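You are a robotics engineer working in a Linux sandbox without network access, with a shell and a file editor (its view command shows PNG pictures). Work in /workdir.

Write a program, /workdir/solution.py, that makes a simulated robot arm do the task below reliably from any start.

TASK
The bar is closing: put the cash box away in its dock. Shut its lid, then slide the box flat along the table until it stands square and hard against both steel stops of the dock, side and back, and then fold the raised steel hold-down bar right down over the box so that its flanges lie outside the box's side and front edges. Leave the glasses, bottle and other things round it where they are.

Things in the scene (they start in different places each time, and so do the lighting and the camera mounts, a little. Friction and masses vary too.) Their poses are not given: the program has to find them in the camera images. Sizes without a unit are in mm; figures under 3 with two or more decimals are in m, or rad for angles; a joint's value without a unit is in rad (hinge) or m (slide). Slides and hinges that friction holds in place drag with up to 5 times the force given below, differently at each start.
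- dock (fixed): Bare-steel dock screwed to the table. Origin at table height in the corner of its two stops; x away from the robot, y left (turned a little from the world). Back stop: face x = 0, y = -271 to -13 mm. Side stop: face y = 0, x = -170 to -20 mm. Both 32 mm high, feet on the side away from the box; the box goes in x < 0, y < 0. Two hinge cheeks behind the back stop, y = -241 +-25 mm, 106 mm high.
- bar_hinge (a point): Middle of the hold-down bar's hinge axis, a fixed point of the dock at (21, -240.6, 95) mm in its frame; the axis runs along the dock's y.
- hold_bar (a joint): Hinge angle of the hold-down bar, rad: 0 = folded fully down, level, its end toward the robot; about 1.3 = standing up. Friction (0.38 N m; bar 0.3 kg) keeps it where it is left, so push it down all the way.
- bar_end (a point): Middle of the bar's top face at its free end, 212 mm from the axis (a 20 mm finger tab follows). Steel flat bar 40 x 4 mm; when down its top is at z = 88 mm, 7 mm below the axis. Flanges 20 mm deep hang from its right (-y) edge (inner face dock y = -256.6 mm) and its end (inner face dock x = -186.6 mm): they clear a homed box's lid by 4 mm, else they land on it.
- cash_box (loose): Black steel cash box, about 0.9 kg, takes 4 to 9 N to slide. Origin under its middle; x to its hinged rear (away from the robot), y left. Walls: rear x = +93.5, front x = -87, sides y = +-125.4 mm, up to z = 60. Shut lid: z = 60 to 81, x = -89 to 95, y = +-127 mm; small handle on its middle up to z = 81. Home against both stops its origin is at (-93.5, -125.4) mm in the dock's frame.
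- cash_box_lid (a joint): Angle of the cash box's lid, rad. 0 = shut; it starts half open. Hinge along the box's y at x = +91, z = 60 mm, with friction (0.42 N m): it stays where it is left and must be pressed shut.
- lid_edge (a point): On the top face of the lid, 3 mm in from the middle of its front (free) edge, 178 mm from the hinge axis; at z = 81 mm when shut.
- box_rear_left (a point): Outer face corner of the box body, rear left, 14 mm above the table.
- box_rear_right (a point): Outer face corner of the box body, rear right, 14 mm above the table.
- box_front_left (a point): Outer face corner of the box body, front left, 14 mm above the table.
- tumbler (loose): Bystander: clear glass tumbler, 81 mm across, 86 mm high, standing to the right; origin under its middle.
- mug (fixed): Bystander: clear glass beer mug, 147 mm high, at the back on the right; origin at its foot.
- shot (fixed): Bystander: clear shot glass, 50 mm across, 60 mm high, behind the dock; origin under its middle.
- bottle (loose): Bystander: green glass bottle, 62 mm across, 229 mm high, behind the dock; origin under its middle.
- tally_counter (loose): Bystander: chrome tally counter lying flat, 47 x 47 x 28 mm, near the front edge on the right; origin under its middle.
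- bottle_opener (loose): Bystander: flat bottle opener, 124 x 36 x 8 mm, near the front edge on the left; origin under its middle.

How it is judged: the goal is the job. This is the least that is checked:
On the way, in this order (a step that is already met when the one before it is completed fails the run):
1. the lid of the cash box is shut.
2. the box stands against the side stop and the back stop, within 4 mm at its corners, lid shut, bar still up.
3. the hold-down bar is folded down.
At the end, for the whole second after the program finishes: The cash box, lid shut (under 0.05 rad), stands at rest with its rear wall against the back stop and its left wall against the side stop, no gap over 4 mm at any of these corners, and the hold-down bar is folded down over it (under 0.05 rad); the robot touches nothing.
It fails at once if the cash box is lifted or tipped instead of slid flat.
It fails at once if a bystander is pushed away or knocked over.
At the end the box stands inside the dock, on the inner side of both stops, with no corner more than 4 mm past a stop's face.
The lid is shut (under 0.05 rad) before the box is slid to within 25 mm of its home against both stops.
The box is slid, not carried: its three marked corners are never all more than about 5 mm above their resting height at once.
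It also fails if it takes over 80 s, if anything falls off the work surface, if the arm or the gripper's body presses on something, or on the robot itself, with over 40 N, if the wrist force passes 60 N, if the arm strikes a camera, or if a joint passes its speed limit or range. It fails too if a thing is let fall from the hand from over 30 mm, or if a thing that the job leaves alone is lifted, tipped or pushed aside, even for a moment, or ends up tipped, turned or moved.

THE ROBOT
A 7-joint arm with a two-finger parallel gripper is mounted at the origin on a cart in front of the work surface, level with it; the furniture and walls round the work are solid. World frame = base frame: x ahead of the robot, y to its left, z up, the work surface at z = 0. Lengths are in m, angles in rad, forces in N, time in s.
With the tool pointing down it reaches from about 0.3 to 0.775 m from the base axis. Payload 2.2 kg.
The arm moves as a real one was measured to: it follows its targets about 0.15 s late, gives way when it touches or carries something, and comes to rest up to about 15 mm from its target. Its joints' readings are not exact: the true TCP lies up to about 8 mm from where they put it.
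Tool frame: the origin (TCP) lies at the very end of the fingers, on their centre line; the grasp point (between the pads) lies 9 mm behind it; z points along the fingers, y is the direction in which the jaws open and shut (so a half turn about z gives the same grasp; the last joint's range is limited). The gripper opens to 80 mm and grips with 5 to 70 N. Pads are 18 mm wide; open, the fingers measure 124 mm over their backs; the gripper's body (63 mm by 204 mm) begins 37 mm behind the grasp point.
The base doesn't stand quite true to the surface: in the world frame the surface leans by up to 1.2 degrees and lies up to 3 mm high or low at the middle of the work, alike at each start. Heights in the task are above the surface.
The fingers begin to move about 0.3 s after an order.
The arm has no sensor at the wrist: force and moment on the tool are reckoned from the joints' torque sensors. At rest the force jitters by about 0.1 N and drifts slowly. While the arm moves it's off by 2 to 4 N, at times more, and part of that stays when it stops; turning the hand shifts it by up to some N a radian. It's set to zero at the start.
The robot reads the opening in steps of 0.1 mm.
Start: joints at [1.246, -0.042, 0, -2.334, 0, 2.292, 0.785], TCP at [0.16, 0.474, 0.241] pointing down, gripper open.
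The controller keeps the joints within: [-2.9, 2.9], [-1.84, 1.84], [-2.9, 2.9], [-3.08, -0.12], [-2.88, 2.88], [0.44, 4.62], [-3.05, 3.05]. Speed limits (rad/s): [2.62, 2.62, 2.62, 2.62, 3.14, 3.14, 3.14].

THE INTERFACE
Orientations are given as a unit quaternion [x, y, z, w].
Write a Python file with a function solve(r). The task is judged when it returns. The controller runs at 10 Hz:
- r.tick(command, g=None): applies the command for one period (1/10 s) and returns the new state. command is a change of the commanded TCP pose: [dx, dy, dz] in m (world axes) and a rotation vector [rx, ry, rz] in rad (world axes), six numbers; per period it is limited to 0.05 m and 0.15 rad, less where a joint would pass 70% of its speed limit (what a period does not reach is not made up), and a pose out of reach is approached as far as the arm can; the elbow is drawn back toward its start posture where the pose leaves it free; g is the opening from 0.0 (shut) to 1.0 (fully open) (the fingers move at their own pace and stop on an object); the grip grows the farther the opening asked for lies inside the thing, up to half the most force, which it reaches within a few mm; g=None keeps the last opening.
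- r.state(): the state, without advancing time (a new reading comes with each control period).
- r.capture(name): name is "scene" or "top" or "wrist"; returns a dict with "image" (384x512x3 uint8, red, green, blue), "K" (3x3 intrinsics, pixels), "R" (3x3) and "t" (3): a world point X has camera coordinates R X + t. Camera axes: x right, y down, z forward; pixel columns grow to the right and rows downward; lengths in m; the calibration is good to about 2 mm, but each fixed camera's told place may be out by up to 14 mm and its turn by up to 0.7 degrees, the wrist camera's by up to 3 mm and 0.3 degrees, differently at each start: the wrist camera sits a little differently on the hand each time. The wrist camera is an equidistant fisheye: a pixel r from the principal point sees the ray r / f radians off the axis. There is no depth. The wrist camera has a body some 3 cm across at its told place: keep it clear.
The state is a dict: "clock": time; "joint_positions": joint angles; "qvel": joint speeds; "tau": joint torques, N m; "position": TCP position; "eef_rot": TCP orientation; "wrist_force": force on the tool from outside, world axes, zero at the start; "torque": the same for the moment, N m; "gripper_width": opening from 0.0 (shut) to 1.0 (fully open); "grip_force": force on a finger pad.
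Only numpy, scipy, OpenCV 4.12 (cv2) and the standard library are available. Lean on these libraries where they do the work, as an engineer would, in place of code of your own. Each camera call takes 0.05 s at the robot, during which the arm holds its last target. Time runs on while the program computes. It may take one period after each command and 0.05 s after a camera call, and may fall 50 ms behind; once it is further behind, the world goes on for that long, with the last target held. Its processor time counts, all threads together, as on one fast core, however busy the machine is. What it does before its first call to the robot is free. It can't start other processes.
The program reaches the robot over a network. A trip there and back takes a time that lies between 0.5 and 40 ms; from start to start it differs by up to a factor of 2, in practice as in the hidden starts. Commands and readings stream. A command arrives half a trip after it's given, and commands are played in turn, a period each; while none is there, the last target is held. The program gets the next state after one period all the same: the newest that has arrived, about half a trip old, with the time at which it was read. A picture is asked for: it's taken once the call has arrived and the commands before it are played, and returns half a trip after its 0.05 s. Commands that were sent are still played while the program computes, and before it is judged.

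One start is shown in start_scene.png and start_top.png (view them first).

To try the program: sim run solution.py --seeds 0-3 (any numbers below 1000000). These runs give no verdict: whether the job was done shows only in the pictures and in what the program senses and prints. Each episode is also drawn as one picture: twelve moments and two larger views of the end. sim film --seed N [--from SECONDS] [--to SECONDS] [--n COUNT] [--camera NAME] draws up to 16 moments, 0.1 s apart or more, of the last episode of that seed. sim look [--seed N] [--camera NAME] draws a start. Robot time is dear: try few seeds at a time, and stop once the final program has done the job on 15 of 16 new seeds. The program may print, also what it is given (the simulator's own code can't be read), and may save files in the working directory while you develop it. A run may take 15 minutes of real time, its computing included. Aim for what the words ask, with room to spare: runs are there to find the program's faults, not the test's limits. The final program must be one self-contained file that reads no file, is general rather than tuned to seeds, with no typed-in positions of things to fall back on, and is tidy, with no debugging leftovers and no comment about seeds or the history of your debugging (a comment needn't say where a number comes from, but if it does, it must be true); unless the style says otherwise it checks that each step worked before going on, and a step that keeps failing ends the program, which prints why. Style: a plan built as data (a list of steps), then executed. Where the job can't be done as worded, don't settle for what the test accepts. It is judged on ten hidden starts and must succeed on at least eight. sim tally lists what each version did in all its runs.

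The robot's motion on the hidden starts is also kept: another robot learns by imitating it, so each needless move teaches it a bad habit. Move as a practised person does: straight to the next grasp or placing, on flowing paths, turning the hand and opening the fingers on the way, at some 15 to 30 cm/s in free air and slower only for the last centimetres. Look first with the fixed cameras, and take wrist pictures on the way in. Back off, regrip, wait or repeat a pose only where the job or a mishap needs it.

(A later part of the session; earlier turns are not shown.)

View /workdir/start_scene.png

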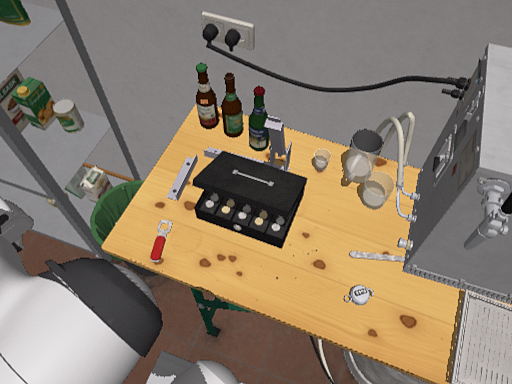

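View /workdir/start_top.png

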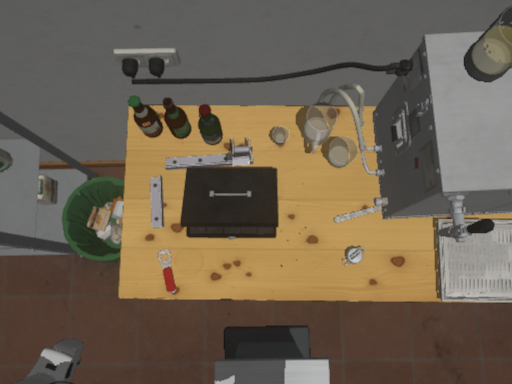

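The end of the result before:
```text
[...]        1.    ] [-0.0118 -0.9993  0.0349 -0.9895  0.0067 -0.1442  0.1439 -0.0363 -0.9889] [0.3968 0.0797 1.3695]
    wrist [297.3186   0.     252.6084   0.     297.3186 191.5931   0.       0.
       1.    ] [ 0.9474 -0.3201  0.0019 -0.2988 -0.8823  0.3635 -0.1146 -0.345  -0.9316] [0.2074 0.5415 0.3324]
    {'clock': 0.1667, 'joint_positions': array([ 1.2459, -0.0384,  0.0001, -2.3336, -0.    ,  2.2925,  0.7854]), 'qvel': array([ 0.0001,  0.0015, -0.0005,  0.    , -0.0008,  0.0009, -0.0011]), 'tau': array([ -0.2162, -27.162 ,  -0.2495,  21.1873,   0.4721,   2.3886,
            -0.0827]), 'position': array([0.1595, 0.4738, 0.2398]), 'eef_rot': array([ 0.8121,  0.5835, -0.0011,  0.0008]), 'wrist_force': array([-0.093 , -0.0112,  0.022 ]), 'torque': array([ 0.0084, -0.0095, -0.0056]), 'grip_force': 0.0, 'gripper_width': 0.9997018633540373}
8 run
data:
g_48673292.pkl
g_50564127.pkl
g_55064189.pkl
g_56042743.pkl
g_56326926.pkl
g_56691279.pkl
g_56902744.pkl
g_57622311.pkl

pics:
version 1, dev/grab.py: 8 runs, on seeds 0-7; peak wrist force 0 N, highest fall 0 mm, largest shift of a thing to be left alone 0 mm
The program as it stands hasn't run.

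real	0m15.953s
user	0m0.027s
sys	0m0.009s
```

```bash
cd /workdir; i=0; for s in 56902744 56042743 57622311 56326926 56691279 55064189 50564127 48673292; do mv data/g_$s.pkl data/s$i.pkl; i=$((i+1)); done; python3 -c "
import cv2,pickle,numpy as np
D=[pickle.load(open(f'data/s{i}.pkl','rb')) for i in range(8)]
for n in ['scene','top','wrist']:
    ims=[d[n]['image'][:,:,::-1] for d in D]
    if n=='scene': ims=[cv2.resize(i[50:310,90:410],None,fx=1.5,fy=1.5) for i in ims]
    if n=='top': ims=[cv2.resize(i[70:320,90:400],None,fx=1.5,fy=1.5) for i in ims]
    cv2.imwrite(f'/tmp/{n}.png',np.vstack([np.hstack(ims[:4]),np.hstack(ims[4:])]))
"; find . -name '*.png'
```

View /tmp/scene.png

View /tmp/top.png

View /tmp/wrist.png

```text
./start_scene.png
./start_top.png
```

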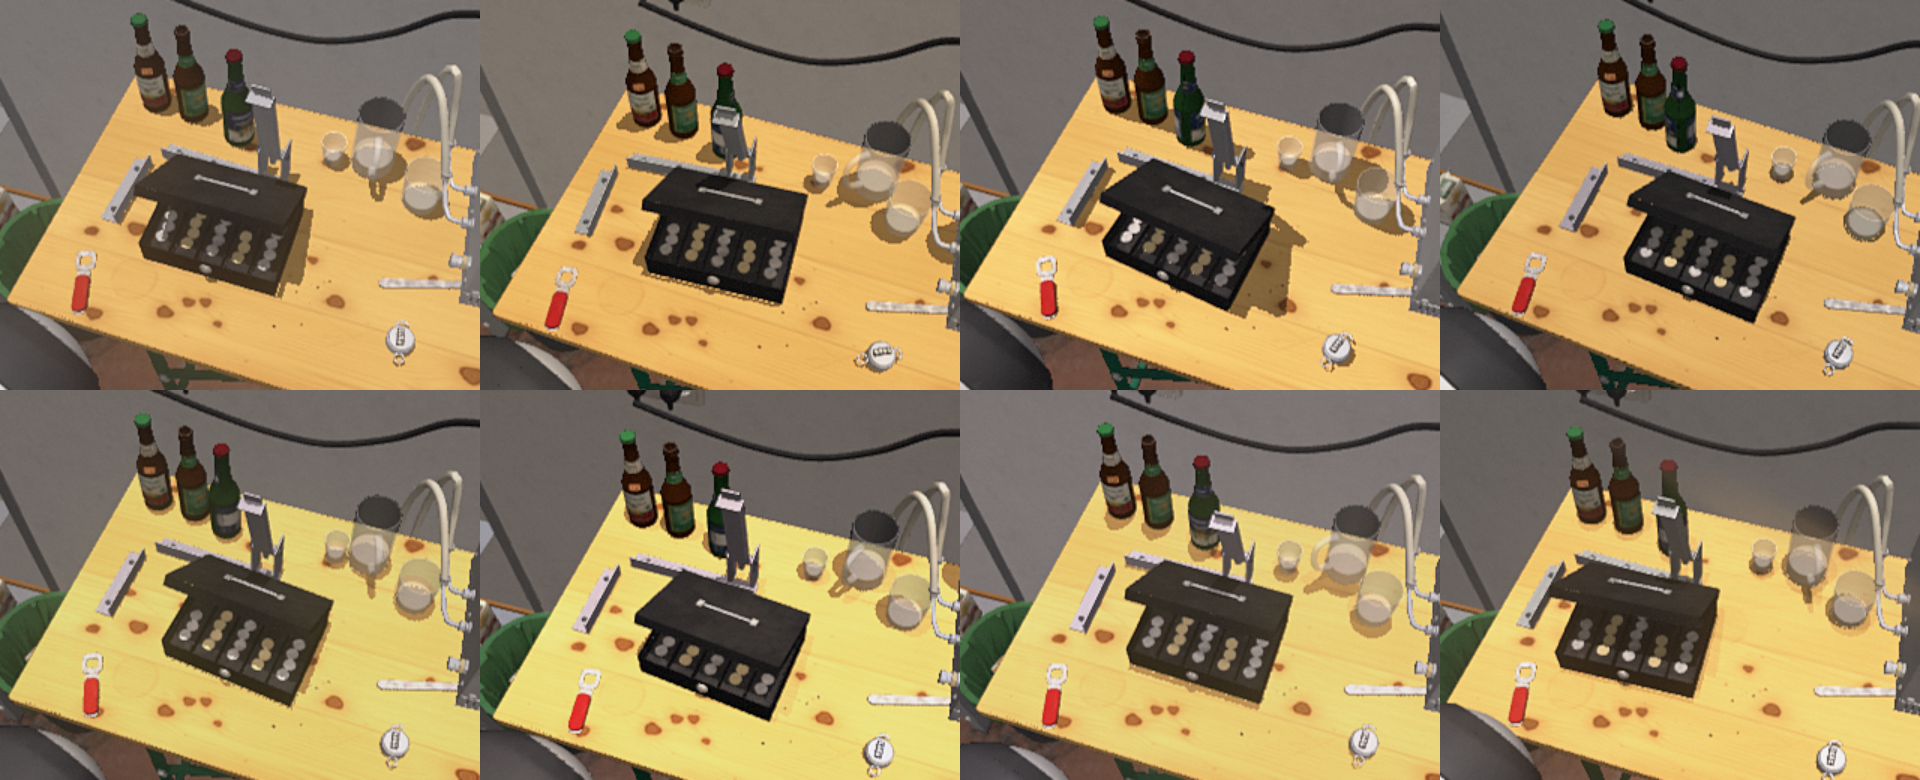

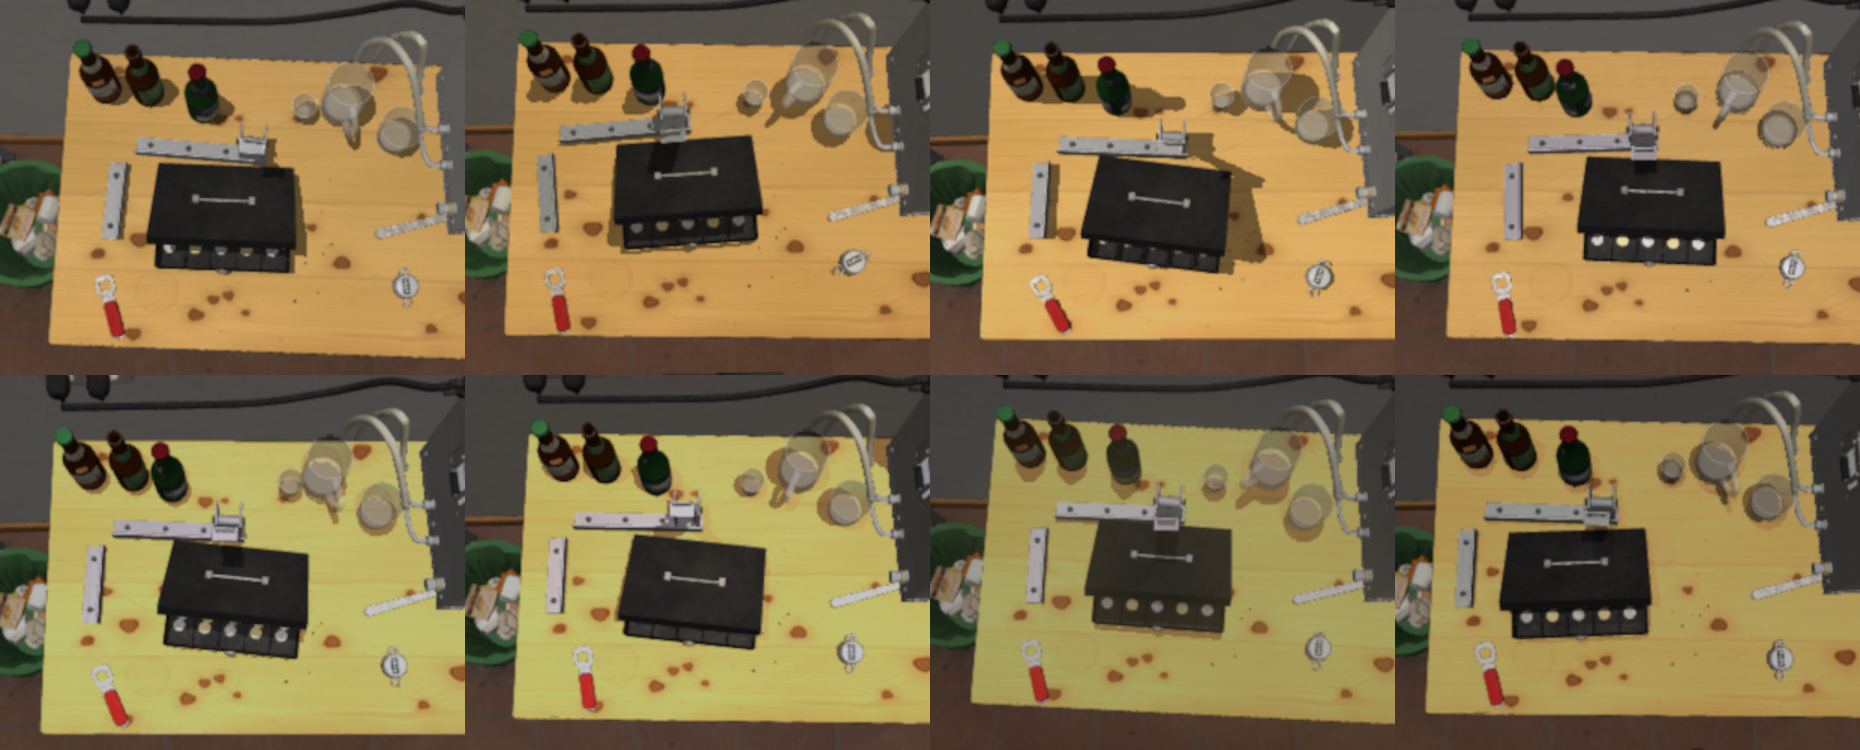

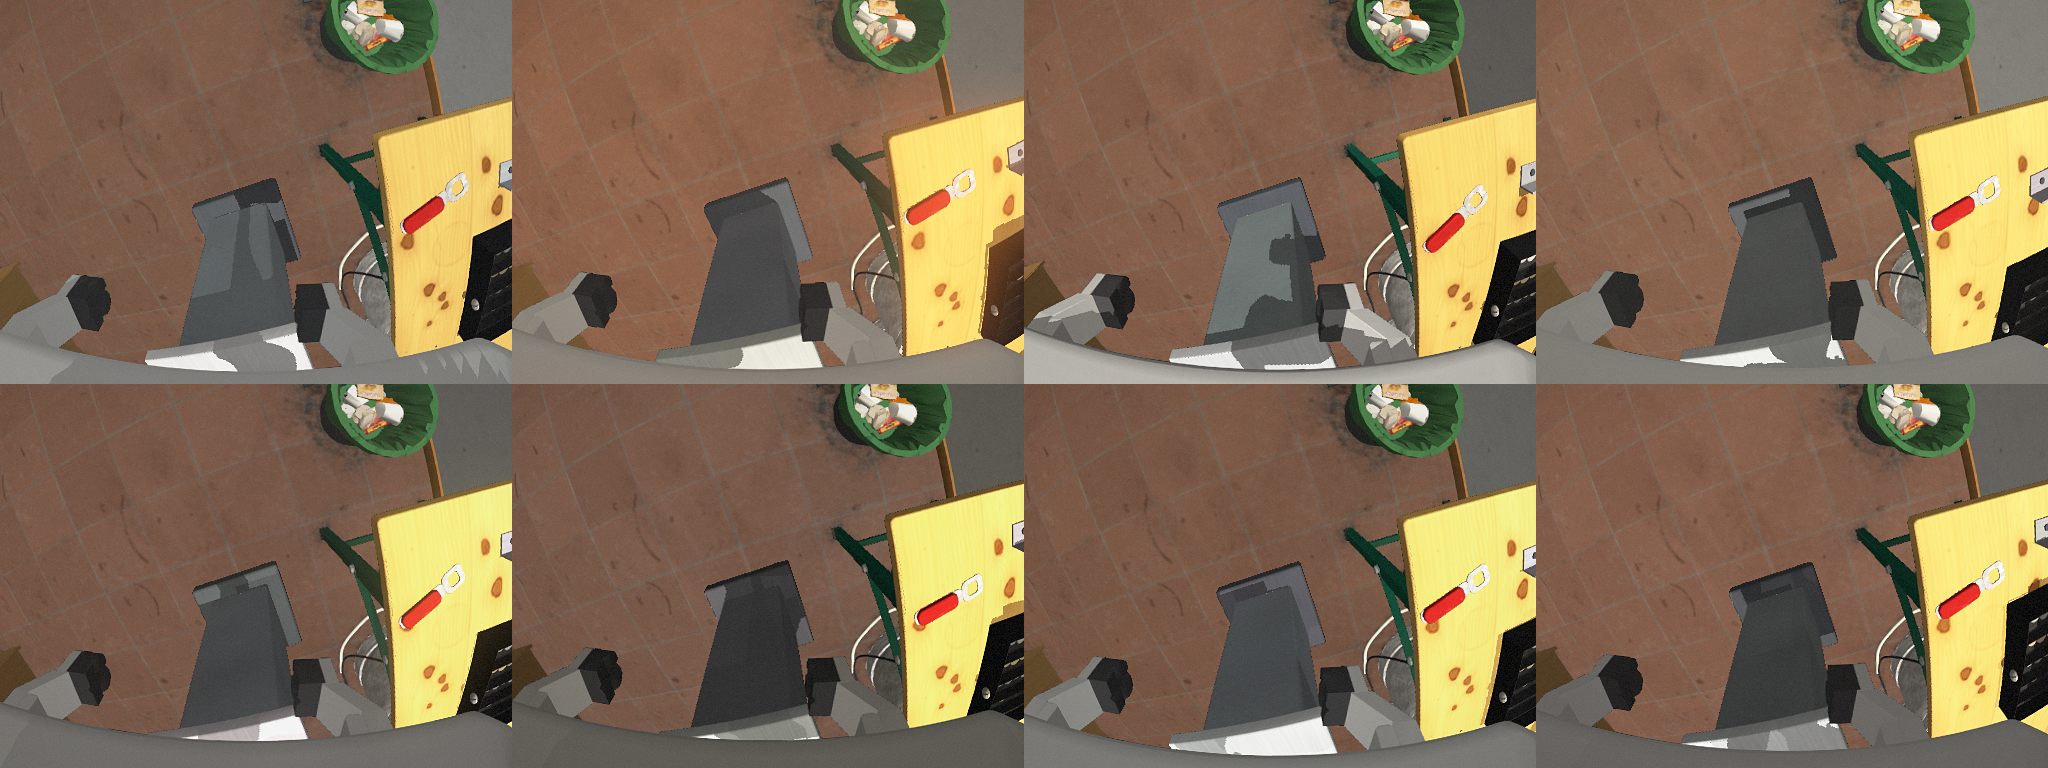

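```bash
cd /workdir; cat > dev/fly.py <<'E'
import pickle, numpy as np
from scipy.spatial.transform import Rotation as Ro
def ori(yaw,tilt=0): return Ro.from_euler('z',yaw)*Ro.from_euler('y',-tilt)*Ro.from_euler('x',np.pi)
def solve(r):
    d={n:r.capture(n) for n in ['scene','top']}
    s=r.state(); p=np.array(s['position']); R=Ro.from_quat(s['eef_rot']); log=[]; pics=[]
    def go(p1,R1,T,shots=(),hold=0):
        nonlocal p,R
        p0,R0=p.copy(),R; n=int(T*10); rv=(R1*R0.inv()).as_rotvec()
        for i in range(1,n+1+hold):
            u=min(i/n,1); u=u*u*(3-2*u)
            q=p0+(np.array(p1)-p0)*u; Q=Ro.from_rotvec(rv*u)*R0
            s=r.tick(np.r_[q-p,(Q*R.inv()).as_rotvec()],0.0); p,R=q,Q
            log.append((p.copy(),R.as_quat(),s))
            if i in shots:
                c=r.capture('wrist'); c['state']=r.state(); pics.append(c)
    go([0.47,0.13,0.30],ori(1.0),2.4,(10,13,16,19,30),6)
    go([0.56,0.2,0.36],ori(0.8),1.0,(15,),5)
    go([0.60,0.05,0.37],ori(0.0),1.2,(17,),5)
    go([0.50,0.0,0.30],ori(0.8,0.35),1.2,(17,),5)
    d['pics']=pics; d['log']=log
    d['top2']=r.capture('top'); d['scene2']=r.capture('scene')
    fn=f"/workdir/data/f_{int(d['top']['image'].sum())}.pkl"
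    pickle.dump(d,open(fn,'wb')); print(fn)
E
sim run dev/fly.py --seeds 1-2; ls pics
```

```text
seed 1: ran (9.94 s)
  peaks (forces smoothed over 0.04 s; joint_speed as a share of its limit): {'wrist_N': 2.39, 'joint_speed': 0.46}
  printed:
    /workdir/data/f_56042743.pkl
seed 2: ran (9.9 s)
  peaks (forces smoothed over 0.04 s; joint_speed as a share of its limit): {'wrist_N': 2.39, 'joint_speed': 0.46}
  printed:
    /workdir/data/f_57622311.pkl
seed 1 drawn, picture: /workdir/pics/film_10_1.png
seed 2 drawn, picture: /workdir/pics/film_10_2.png
2 run
film_10_1.png
film_10_2.png
```

```bash
cd /workdir; mv data/f_56042743.pkl data/f1.pkl; mv data/f_57622311.pkl data/f2.pkl; python3 -c "
import cv2,pickle,numpy as np
from scipy.spatial.transform import Rotation as Ro
np.set_printoptions(precision=1,suppress=True,linewidth=200)
for k in (1,2):
    d=pickle.load(open(f'data/f{k}.pkl','rb'))
    ims=[c['image'][:,:,::-1] for c in d['pics']]+[d['top2']['image'][:,:,::-1]]
    cv2.imwrite(f'/tmp/w{k}.png',np.vstack([np.hstack(ims[i:i+3]) for i in (0,3,6)]))
for p,q,s in d['log']:
    print(round(s['clock'],2),p*1e3,(s['position']-p)*1e3,(Ro.from_quat(s['eef_rot'])*Ro.from_quat(q).inv()).as_rotvec()*1e3,s['wrist_force'],round(s['gripper_width'],2))
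for c in d['pics']:
    s=c['state'];R=Ro.from_quat(s['eef_rot']);print(c.keys(),s['clock'],R.inv().apply(-c['R'].T@c['t']-s['position'])*1e3)
"
```

View /tmp/w1.png

View /tmp/w2.png

View /workdir/pics/film_10_2.png

```text
0.21 [161.1 472.1 240.1] [-1.6  1.8 -0.3] [-0.   0.   1.2] [-0.  -0.2 -0. ] 1.0
0.31 [165.6 467.  241. ] [-6.1  6.8 -1.2] [-0.   0.   4.8] [-0.1  0.  -0.2] 1.0
0.41 [172.9 459.  242.4] [-11.7  14.2  -2.7] [-0.3  0.2  7.2] [-0.8  0.4  0.5] 1.0
0.51 [182.5 448.3 244.3] [-15.3  21.6  -5.3] [-2.   1.2  2.9] [-1.1  0.5  0.6] 0.93
0.61 [194.3 435.3 246.5] [-16.8  27.5  -8. ] [-3.9  2.6  0.7] [ 0.8  0.4 -0.9] 0.81
0.71 [208.  420.1 249.2] [-17.6  31.9  -9.5] [-3.2  3.8  0.3] [ 0.8  1.1 -0.3] 0.69
0.81 [223.4 403.1 252.2] [-18.6  35.2  -9.7] [-0.3  2.9  1.1] [-0.4 -0.3 -0.2] 0.57
0.91 [240.  384.7 255.4] [-19.8  37.6  -9.6] [3.  1.  2.3] [ 0.1 -0.4 -1.3] 0.44
1.01 [257.8 365.  258.8] [-20.9  38.8  -9.4] [ 4.5 -0.3  3.4] [-0.2 -0.8  0.4] 0.32
1.11 [276.3 344.5 262.4] [-21.7  39.5  -9.2] [ 5.2 -1.3  4.2] [-1.7 -1.6  0.9] 0.19
1.27 [295.4 323.3 266.1] [-13.7  29.4  -6.9] [ 8.8 -1.4 -3.1] [ 2.  -0.3 -0.2] 0.02
1.37 [314.8 301.9 269.9] [-22.6  37.4  -7.7] [10. -3.  4.] [-0.4  0.3 -0.4] 0.01
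1.47 [334.1 280.5 273.7] [-25.8  41.   -8.5] [ 7.9 -5.9  6.9] [-0.2 -0.4 -1.1] 0.01
1.62 [353.2 259.3 277.4] [-14.1  26.9  -7.2] [11.8 -6.1 -3.1] [ 0.6 -2.8 -1. ] 0.01
1.73 [371.8 238.8 281. ] [-21.6  33.1  -8.3] [14.2 -7.5  2.4] [-1.7 -0.  -1.7] 0.01
1.82 [389.5 219.1 284.4] [-25.6  35.4  -9.5] [ 14.8 -11.8   5.2] [-1.  -0.5 -1.5] 0.01
1.98 [406.2 200.7 287.6] [-15.9  21.1  -6.5] [ 20.5 -15.7  -3.8] [ 2.2 -2.1 -0.2] 0.01
2.08 [421.5 183.7 290.6] [-21.7  25.8  -5.9] [ 23.4 -17.8   0.2] [-0.8 -0.9 -0.8] 0.01
2.18 [435.2 168.5 293.2] [-23.8  27.   -4.5] [ 25.6 -21.8   1.4] [-0.9 -0.6  0.5] 0.01
2.35 [447.  155.5 295.5] [-13.6  13.   -1.7] [ 23.6 -26.9  -6.1] [ 0.5 -2.3  0.8] 0.01
2.45 [456.7 144.8 297.4] [-15.8  16.   -2.9] [ 18.8 -27.8  -2.9] [-0.3 -0.3 -0.9] 0.01
2.55 [463.9 136.8 298.8] [-14.3  15.5  -2.8] [ 13.7 -30.4  -2.4] [-0.8  0.5 -2.1] 0.01
2.65 [468.4 131.7 299.7] [-9.5  9.6 -2. ] [  7.8 -32.5  -4.8] [ 0.8 -1.5 -0.1] 0.01
2.75 [470. 130. 300.] [-3.8  2.5 -1.2] [  2.4 -33.2  -8. ] [ 1.9 -1.   1.2] 0.01
2.85 [470. 130. 300.] [ 0.1 -1.6 -1. ] [  0.5 -31.6 -10.6] [ 0.4 -1.4  0.1] 0.01
2.95 [470. 130. 300.] [ 1.2 -1.8 -1.3] [ -0.5 -29.8 -10.9] [ 0.2 -1.1 -0.6] 0.01
3.05 [470. 130. 300.] [ 0.9 -0.4 -1.5] [ -1.7 -29.   -9.7] [ 0.1 -1.3 -0.5] 0.01
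3.15 [470. 130. 300.] [ 0.6  0.2 -1.4] [ -2.4 -28.9  -9.5] [ 0.7 -1.4 -0.5] 0.01
3.25 [470. 130. 300.] [ 0.6 -0.1 -1.2] [ -2.6 -29.1  -9.8] [ 0.7 -1.8 -0.3] 0.01
3.35 [470. 130. 300.] [ 0.7 -0.5 -1. ] [ -2.6 -29.  -10. ] [ 1.  -1.9 -0. ] 0.01
3.51 [472.5 132.  301.7] [-1.9 -2.5 -2.7] [ -2.9 -29.   -4.6] [ 1.1 -2.   0. ] 0.01
3.61 [479.4 137.3 306.2] [-8.1 -7.1 -6.6] [ -2.2 -30.    9.5] [ 1.  -2.3  0.2] 0.01
3.71 [489.4 145.1 313. ] [-15.  -12.   -9.9] [  0.9 -33.6  30.2] [-0.2 -2.2 -0.4] 0.01
3.81 [501.7 154.6 321.1] [-20.4 -15.7 -11.3] [  5.4 -38.6  55.3] [-1.4 -1.1  1.1] 0.01
3.91 [515. 165. 330.] [-23.6 -17.9 -11.3] [  8.6 -43.4  73.4] [-0.6 -1.   0.8] 0.01
4.01 [528.3 175.4 338.9] [-24.7 -18.3 -11. ] [  9.1 -46.6  81. ] [ 0.5 -1.7 -0.1] 0.01
4.11 [540.6 184.9 347. ] [-23.7 -16.9 -10.5] [  7.9 -47.9  81.6] [ 0.7 -1.7  1.1] 0.01
4.21 [550.6 192.7 353.8] [-20.5 -14.5  -9.4] [  6.1 -47.3  76.2] [-1.6 -0.   1.3] 0.01
4.31 [557.5 198.  358.3] [-15.3 -10.9  -7.4] [  3.9 -45.2  65.9] [ 1.3 -0.9  0.3] 0.01
4.41 [560. 200. 360.] [-8.  -6.  -4.3] [  1.5 -41.9  50.5] [ 3.2 -0.   1.5] 0.01
4.51 [560. 200. 360.] [-1.5 -1.9 -1.9] [ -1.4 -37.2  36.7] [0.7 0.8 1. ] 0.01
4.61 [560. 200. 360.] [ 1.5 -0.8 -1.9] [ -4.1 -32.2  29.9] [1.  0.1 1.6] 0.01
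4.71 [560. 200. 360.] [ 2.1 -1.1 -2.3] [ -5.3 -28.9  27.1] [ 1.  -0.5  1.6] 0.01
4.81 [560. 200. 360.] [ 2.1 -1.5 -2.2] [ -5.1 -27.6  25.9] [ 1.2 -0.2  1.1] 0.01
4.91 [560. 200. 360.] [ 2.  -1.4 -2. ] [ -4.5 -27.2  25.5] [ 1.3 -0.3  1.3] 0.01
5.07 [560.8 197.  360.2] [ 1.2  1.9 -2.3] [ -3.9 -26.8  40.9] [ 1.1 -0.3  1.2] 0.01
5.17 [563.  188.9 360.7] [-0.7  8.9 -2.8] [ -4.3 -26.5  77.9] [1.2 0.1 1.1] 0.01
5.27 [566.2 176.6 361.6] [-2.3 16.5 -3.6] [ -5.1 -26.  120.1] [-0.1 -0.3  0.6] 0.01
5.37 [570.4 161.1 362.6] [-3.2 22.1 -4.3] [ -6.2 -25.3 157.2] [-1.8  1.   0.9] 0.01
5.47 [575.  143.6 363.8] [-3.4 25.1 -4.9] [ -7.5 -24.7 185.2] [-1.  -1.3 -0.3] 0.01
5.57 [580. 125. 365.] [-3.4 25.9 -5.2] [ -9.4 -24.3 203.1] [-0.7 -0.   0.7] 0.01
5.67 [585.  106.4 366.2] [-3.4 25.3 -5.1] [-11.4 -24.4 210.8] [-0.1 -1.1  0. ] 0.01
5.77 [589.6  88.9 367.4] [-3.7 23.4 -4.7] [-13.5 -24.9 208.3] [-0.5 -2.2  1. ] 0.01
5.87 [593.8  73.4 368.4] [-4.1 20.3 -3.8] [-15.2 -25.7 195.3] [-0.9 -2.5  0.4] 0.01
5.97 [597.   61.1 369.3] [-4.4 15.6 -2.7] [-16.2 -27.  171.6] [-1.1 -0.5  0.4] 0.01
6.07 [599.2  53.  369.8] [-3.9  9.9 -1.7] [-15.9 -27.9 137.1] [-1.3 -1.3 -0.1] 0.01
6.17 [600.  50. 370.] [-2.3  2.9 -1.2] [-15.  -28.1  92. ] [-0.5 -1.8  0.2] 0.01
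6.27 [600.  50. 370.] [-0.5 -2.5 -1.2] [-14.3 -27.5  53.2] [ 0.5 -3.  -0.6] 0.01
6.37 [600.  50. 370.] [ 0.4 -3.6 -1.6] [-14.1 -26.5  35.5] [ 0.6 -3.1 -0.9] 0.01
6.47 [600.  50. 370.] [ 0.6 -2.5 -1.7] [-14.1 -25.9  29.3] [-0.6 -2.4 -0.8] 0.01
6.57 [600.  50. 370.] [ 0.6 -1.4 -1.7] [-13.4 -25.7  27.2] [-1.  -2.6 -0.8] 0.01
6.67 [600.  50. 370.] [ 0.6 -1.5 -1.6] [-12.6 -25.4  26. ] [-1.1 -2.7 -0.8] 0.01
6.83 [598.   49.  368.6] [ 2.6 -0.9 -0.3] [-14.  -18.9   9.5] [-0.5 -2.6 -0.7] 0.01
6.93 [592.6  46.3 364.8] [8.1 1.7 3.5] [-20.8  -1.1 -34. ] [-0.5 -2.4 -0.7] 0.01
7.03 [584.4  42.2 359.1] [15.5  4.9  7.7] [-31.6  28.9 -94.4] [-0.5 -1.9  0.8] 0.01
7.13 [574.1  37.  351.9] [21.7  6.5  9. ] [ -46.5   68.2 -140.6] [-0.3 -0.6  0.8] 0.01
7.23 [562.4  31.2 343.7] [27.5  6.5  9.1] [ -55.1   93.  -172.7] [-1.9 -1.5  0.2] 0.01
7.33 [550.  25. 335.] [30.6  6.   9.3] [ -56.7  108.2 -191.9] [-0.7 -0.2 -1.5] 0.01
7.43 [537.6  18.8 326.3] [30.7  5.8  9.6] [ -53.7  115.8 -198.7] [ 0.3 -1.3  0.5] 0.01
7.53 [525.9  13.  318.1] [28.3  6.   9.5] [ -48.4  116.6 -193.8] [-0.2 -2.7 -0.1] 0.01
7.63 [515.6   7.8 310.9] [24.5  5.7  8.2] [ -42.   111.3 -178.3] [-1.4 -1.3 -0.9] 0.01
7.73 [507.4   3.7 305.2] [19.6  4.2  5.9] [ -34.4  100.4 -152.8] [-0.4 -1.1 -0.8] 0.01
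7.83 [502.    1.  301.4] [14.   1.9  3. ] [ -26.    84.1 -117.3] [-0.3 -1.8 -0.3] 0.01
7.93 [500.   0. 300.] [ 7.6 -0.7 -0.3] [-17.   62.7 -71.6] [-0.7 -2.8 -0.3] 0.01
8.03 [500.   0. 300.] [ 2.5 -2.2 -2.5] [-10.2  43.5 -32.4] [ 0.1 -2.1 -0.4] 0.01
8.13 [500.   0. 300.] [ 0.7 -1.9 -2.4] [ -8.   33.2 -14.1] [-0.4 -1.   0.8] 0.01
8.23 [500.   0. 300.] [ 0.7 -1.7 -1.7] [-7.6 29.2 -7.9] [-0.4 -1.1  0.7] 0.01
8.33 [500.   0. 300.] [ 0.7 -1.6 -1.6] [-7.3 28.  -5.5] [-0.3 -1.2  0. ] 0.01
8.43 [500.   0. 300.] [ 0.8 -1.5 -1.5] [-6.7 27.5 -4.5] [-0.  -1.3  0.3] 0.01
dict_keys(['image', 'K', 'R', 't', 'state']) 1.1667 [ 85.1  10.5 -90.8]
dict_keys(['image', 'K', 'R', 't', 'state']) 1.525 [ 84.8   8.7 -91. ]
dict_keys(['image', 'K', 'R', 't', 'state']) 1.8833 [ 84.5  10.2 -90.9]
dict_keys(['image', 'K', 'R', 't', 'state']) 2.25 [ 83.7  10.9 -90.3]
dict_keys(['image', 'K', 'R', 't', 'state']) 3.4083 [ 79.2  23.7 -92.8]
dict_keys(['image', 'K', 'R', 't', 'state']) 4.9667 [ 79.1  23.8 -92.8]
dict_keys(['image', 'K', 'R', 't', 'state']) 6.7333 [ 79.1  23.5 -92.8]
dict_keys(['image', 'K', 'R', 't', 'state']) 8.4917 [ 79.   23.9 -92.8]
```

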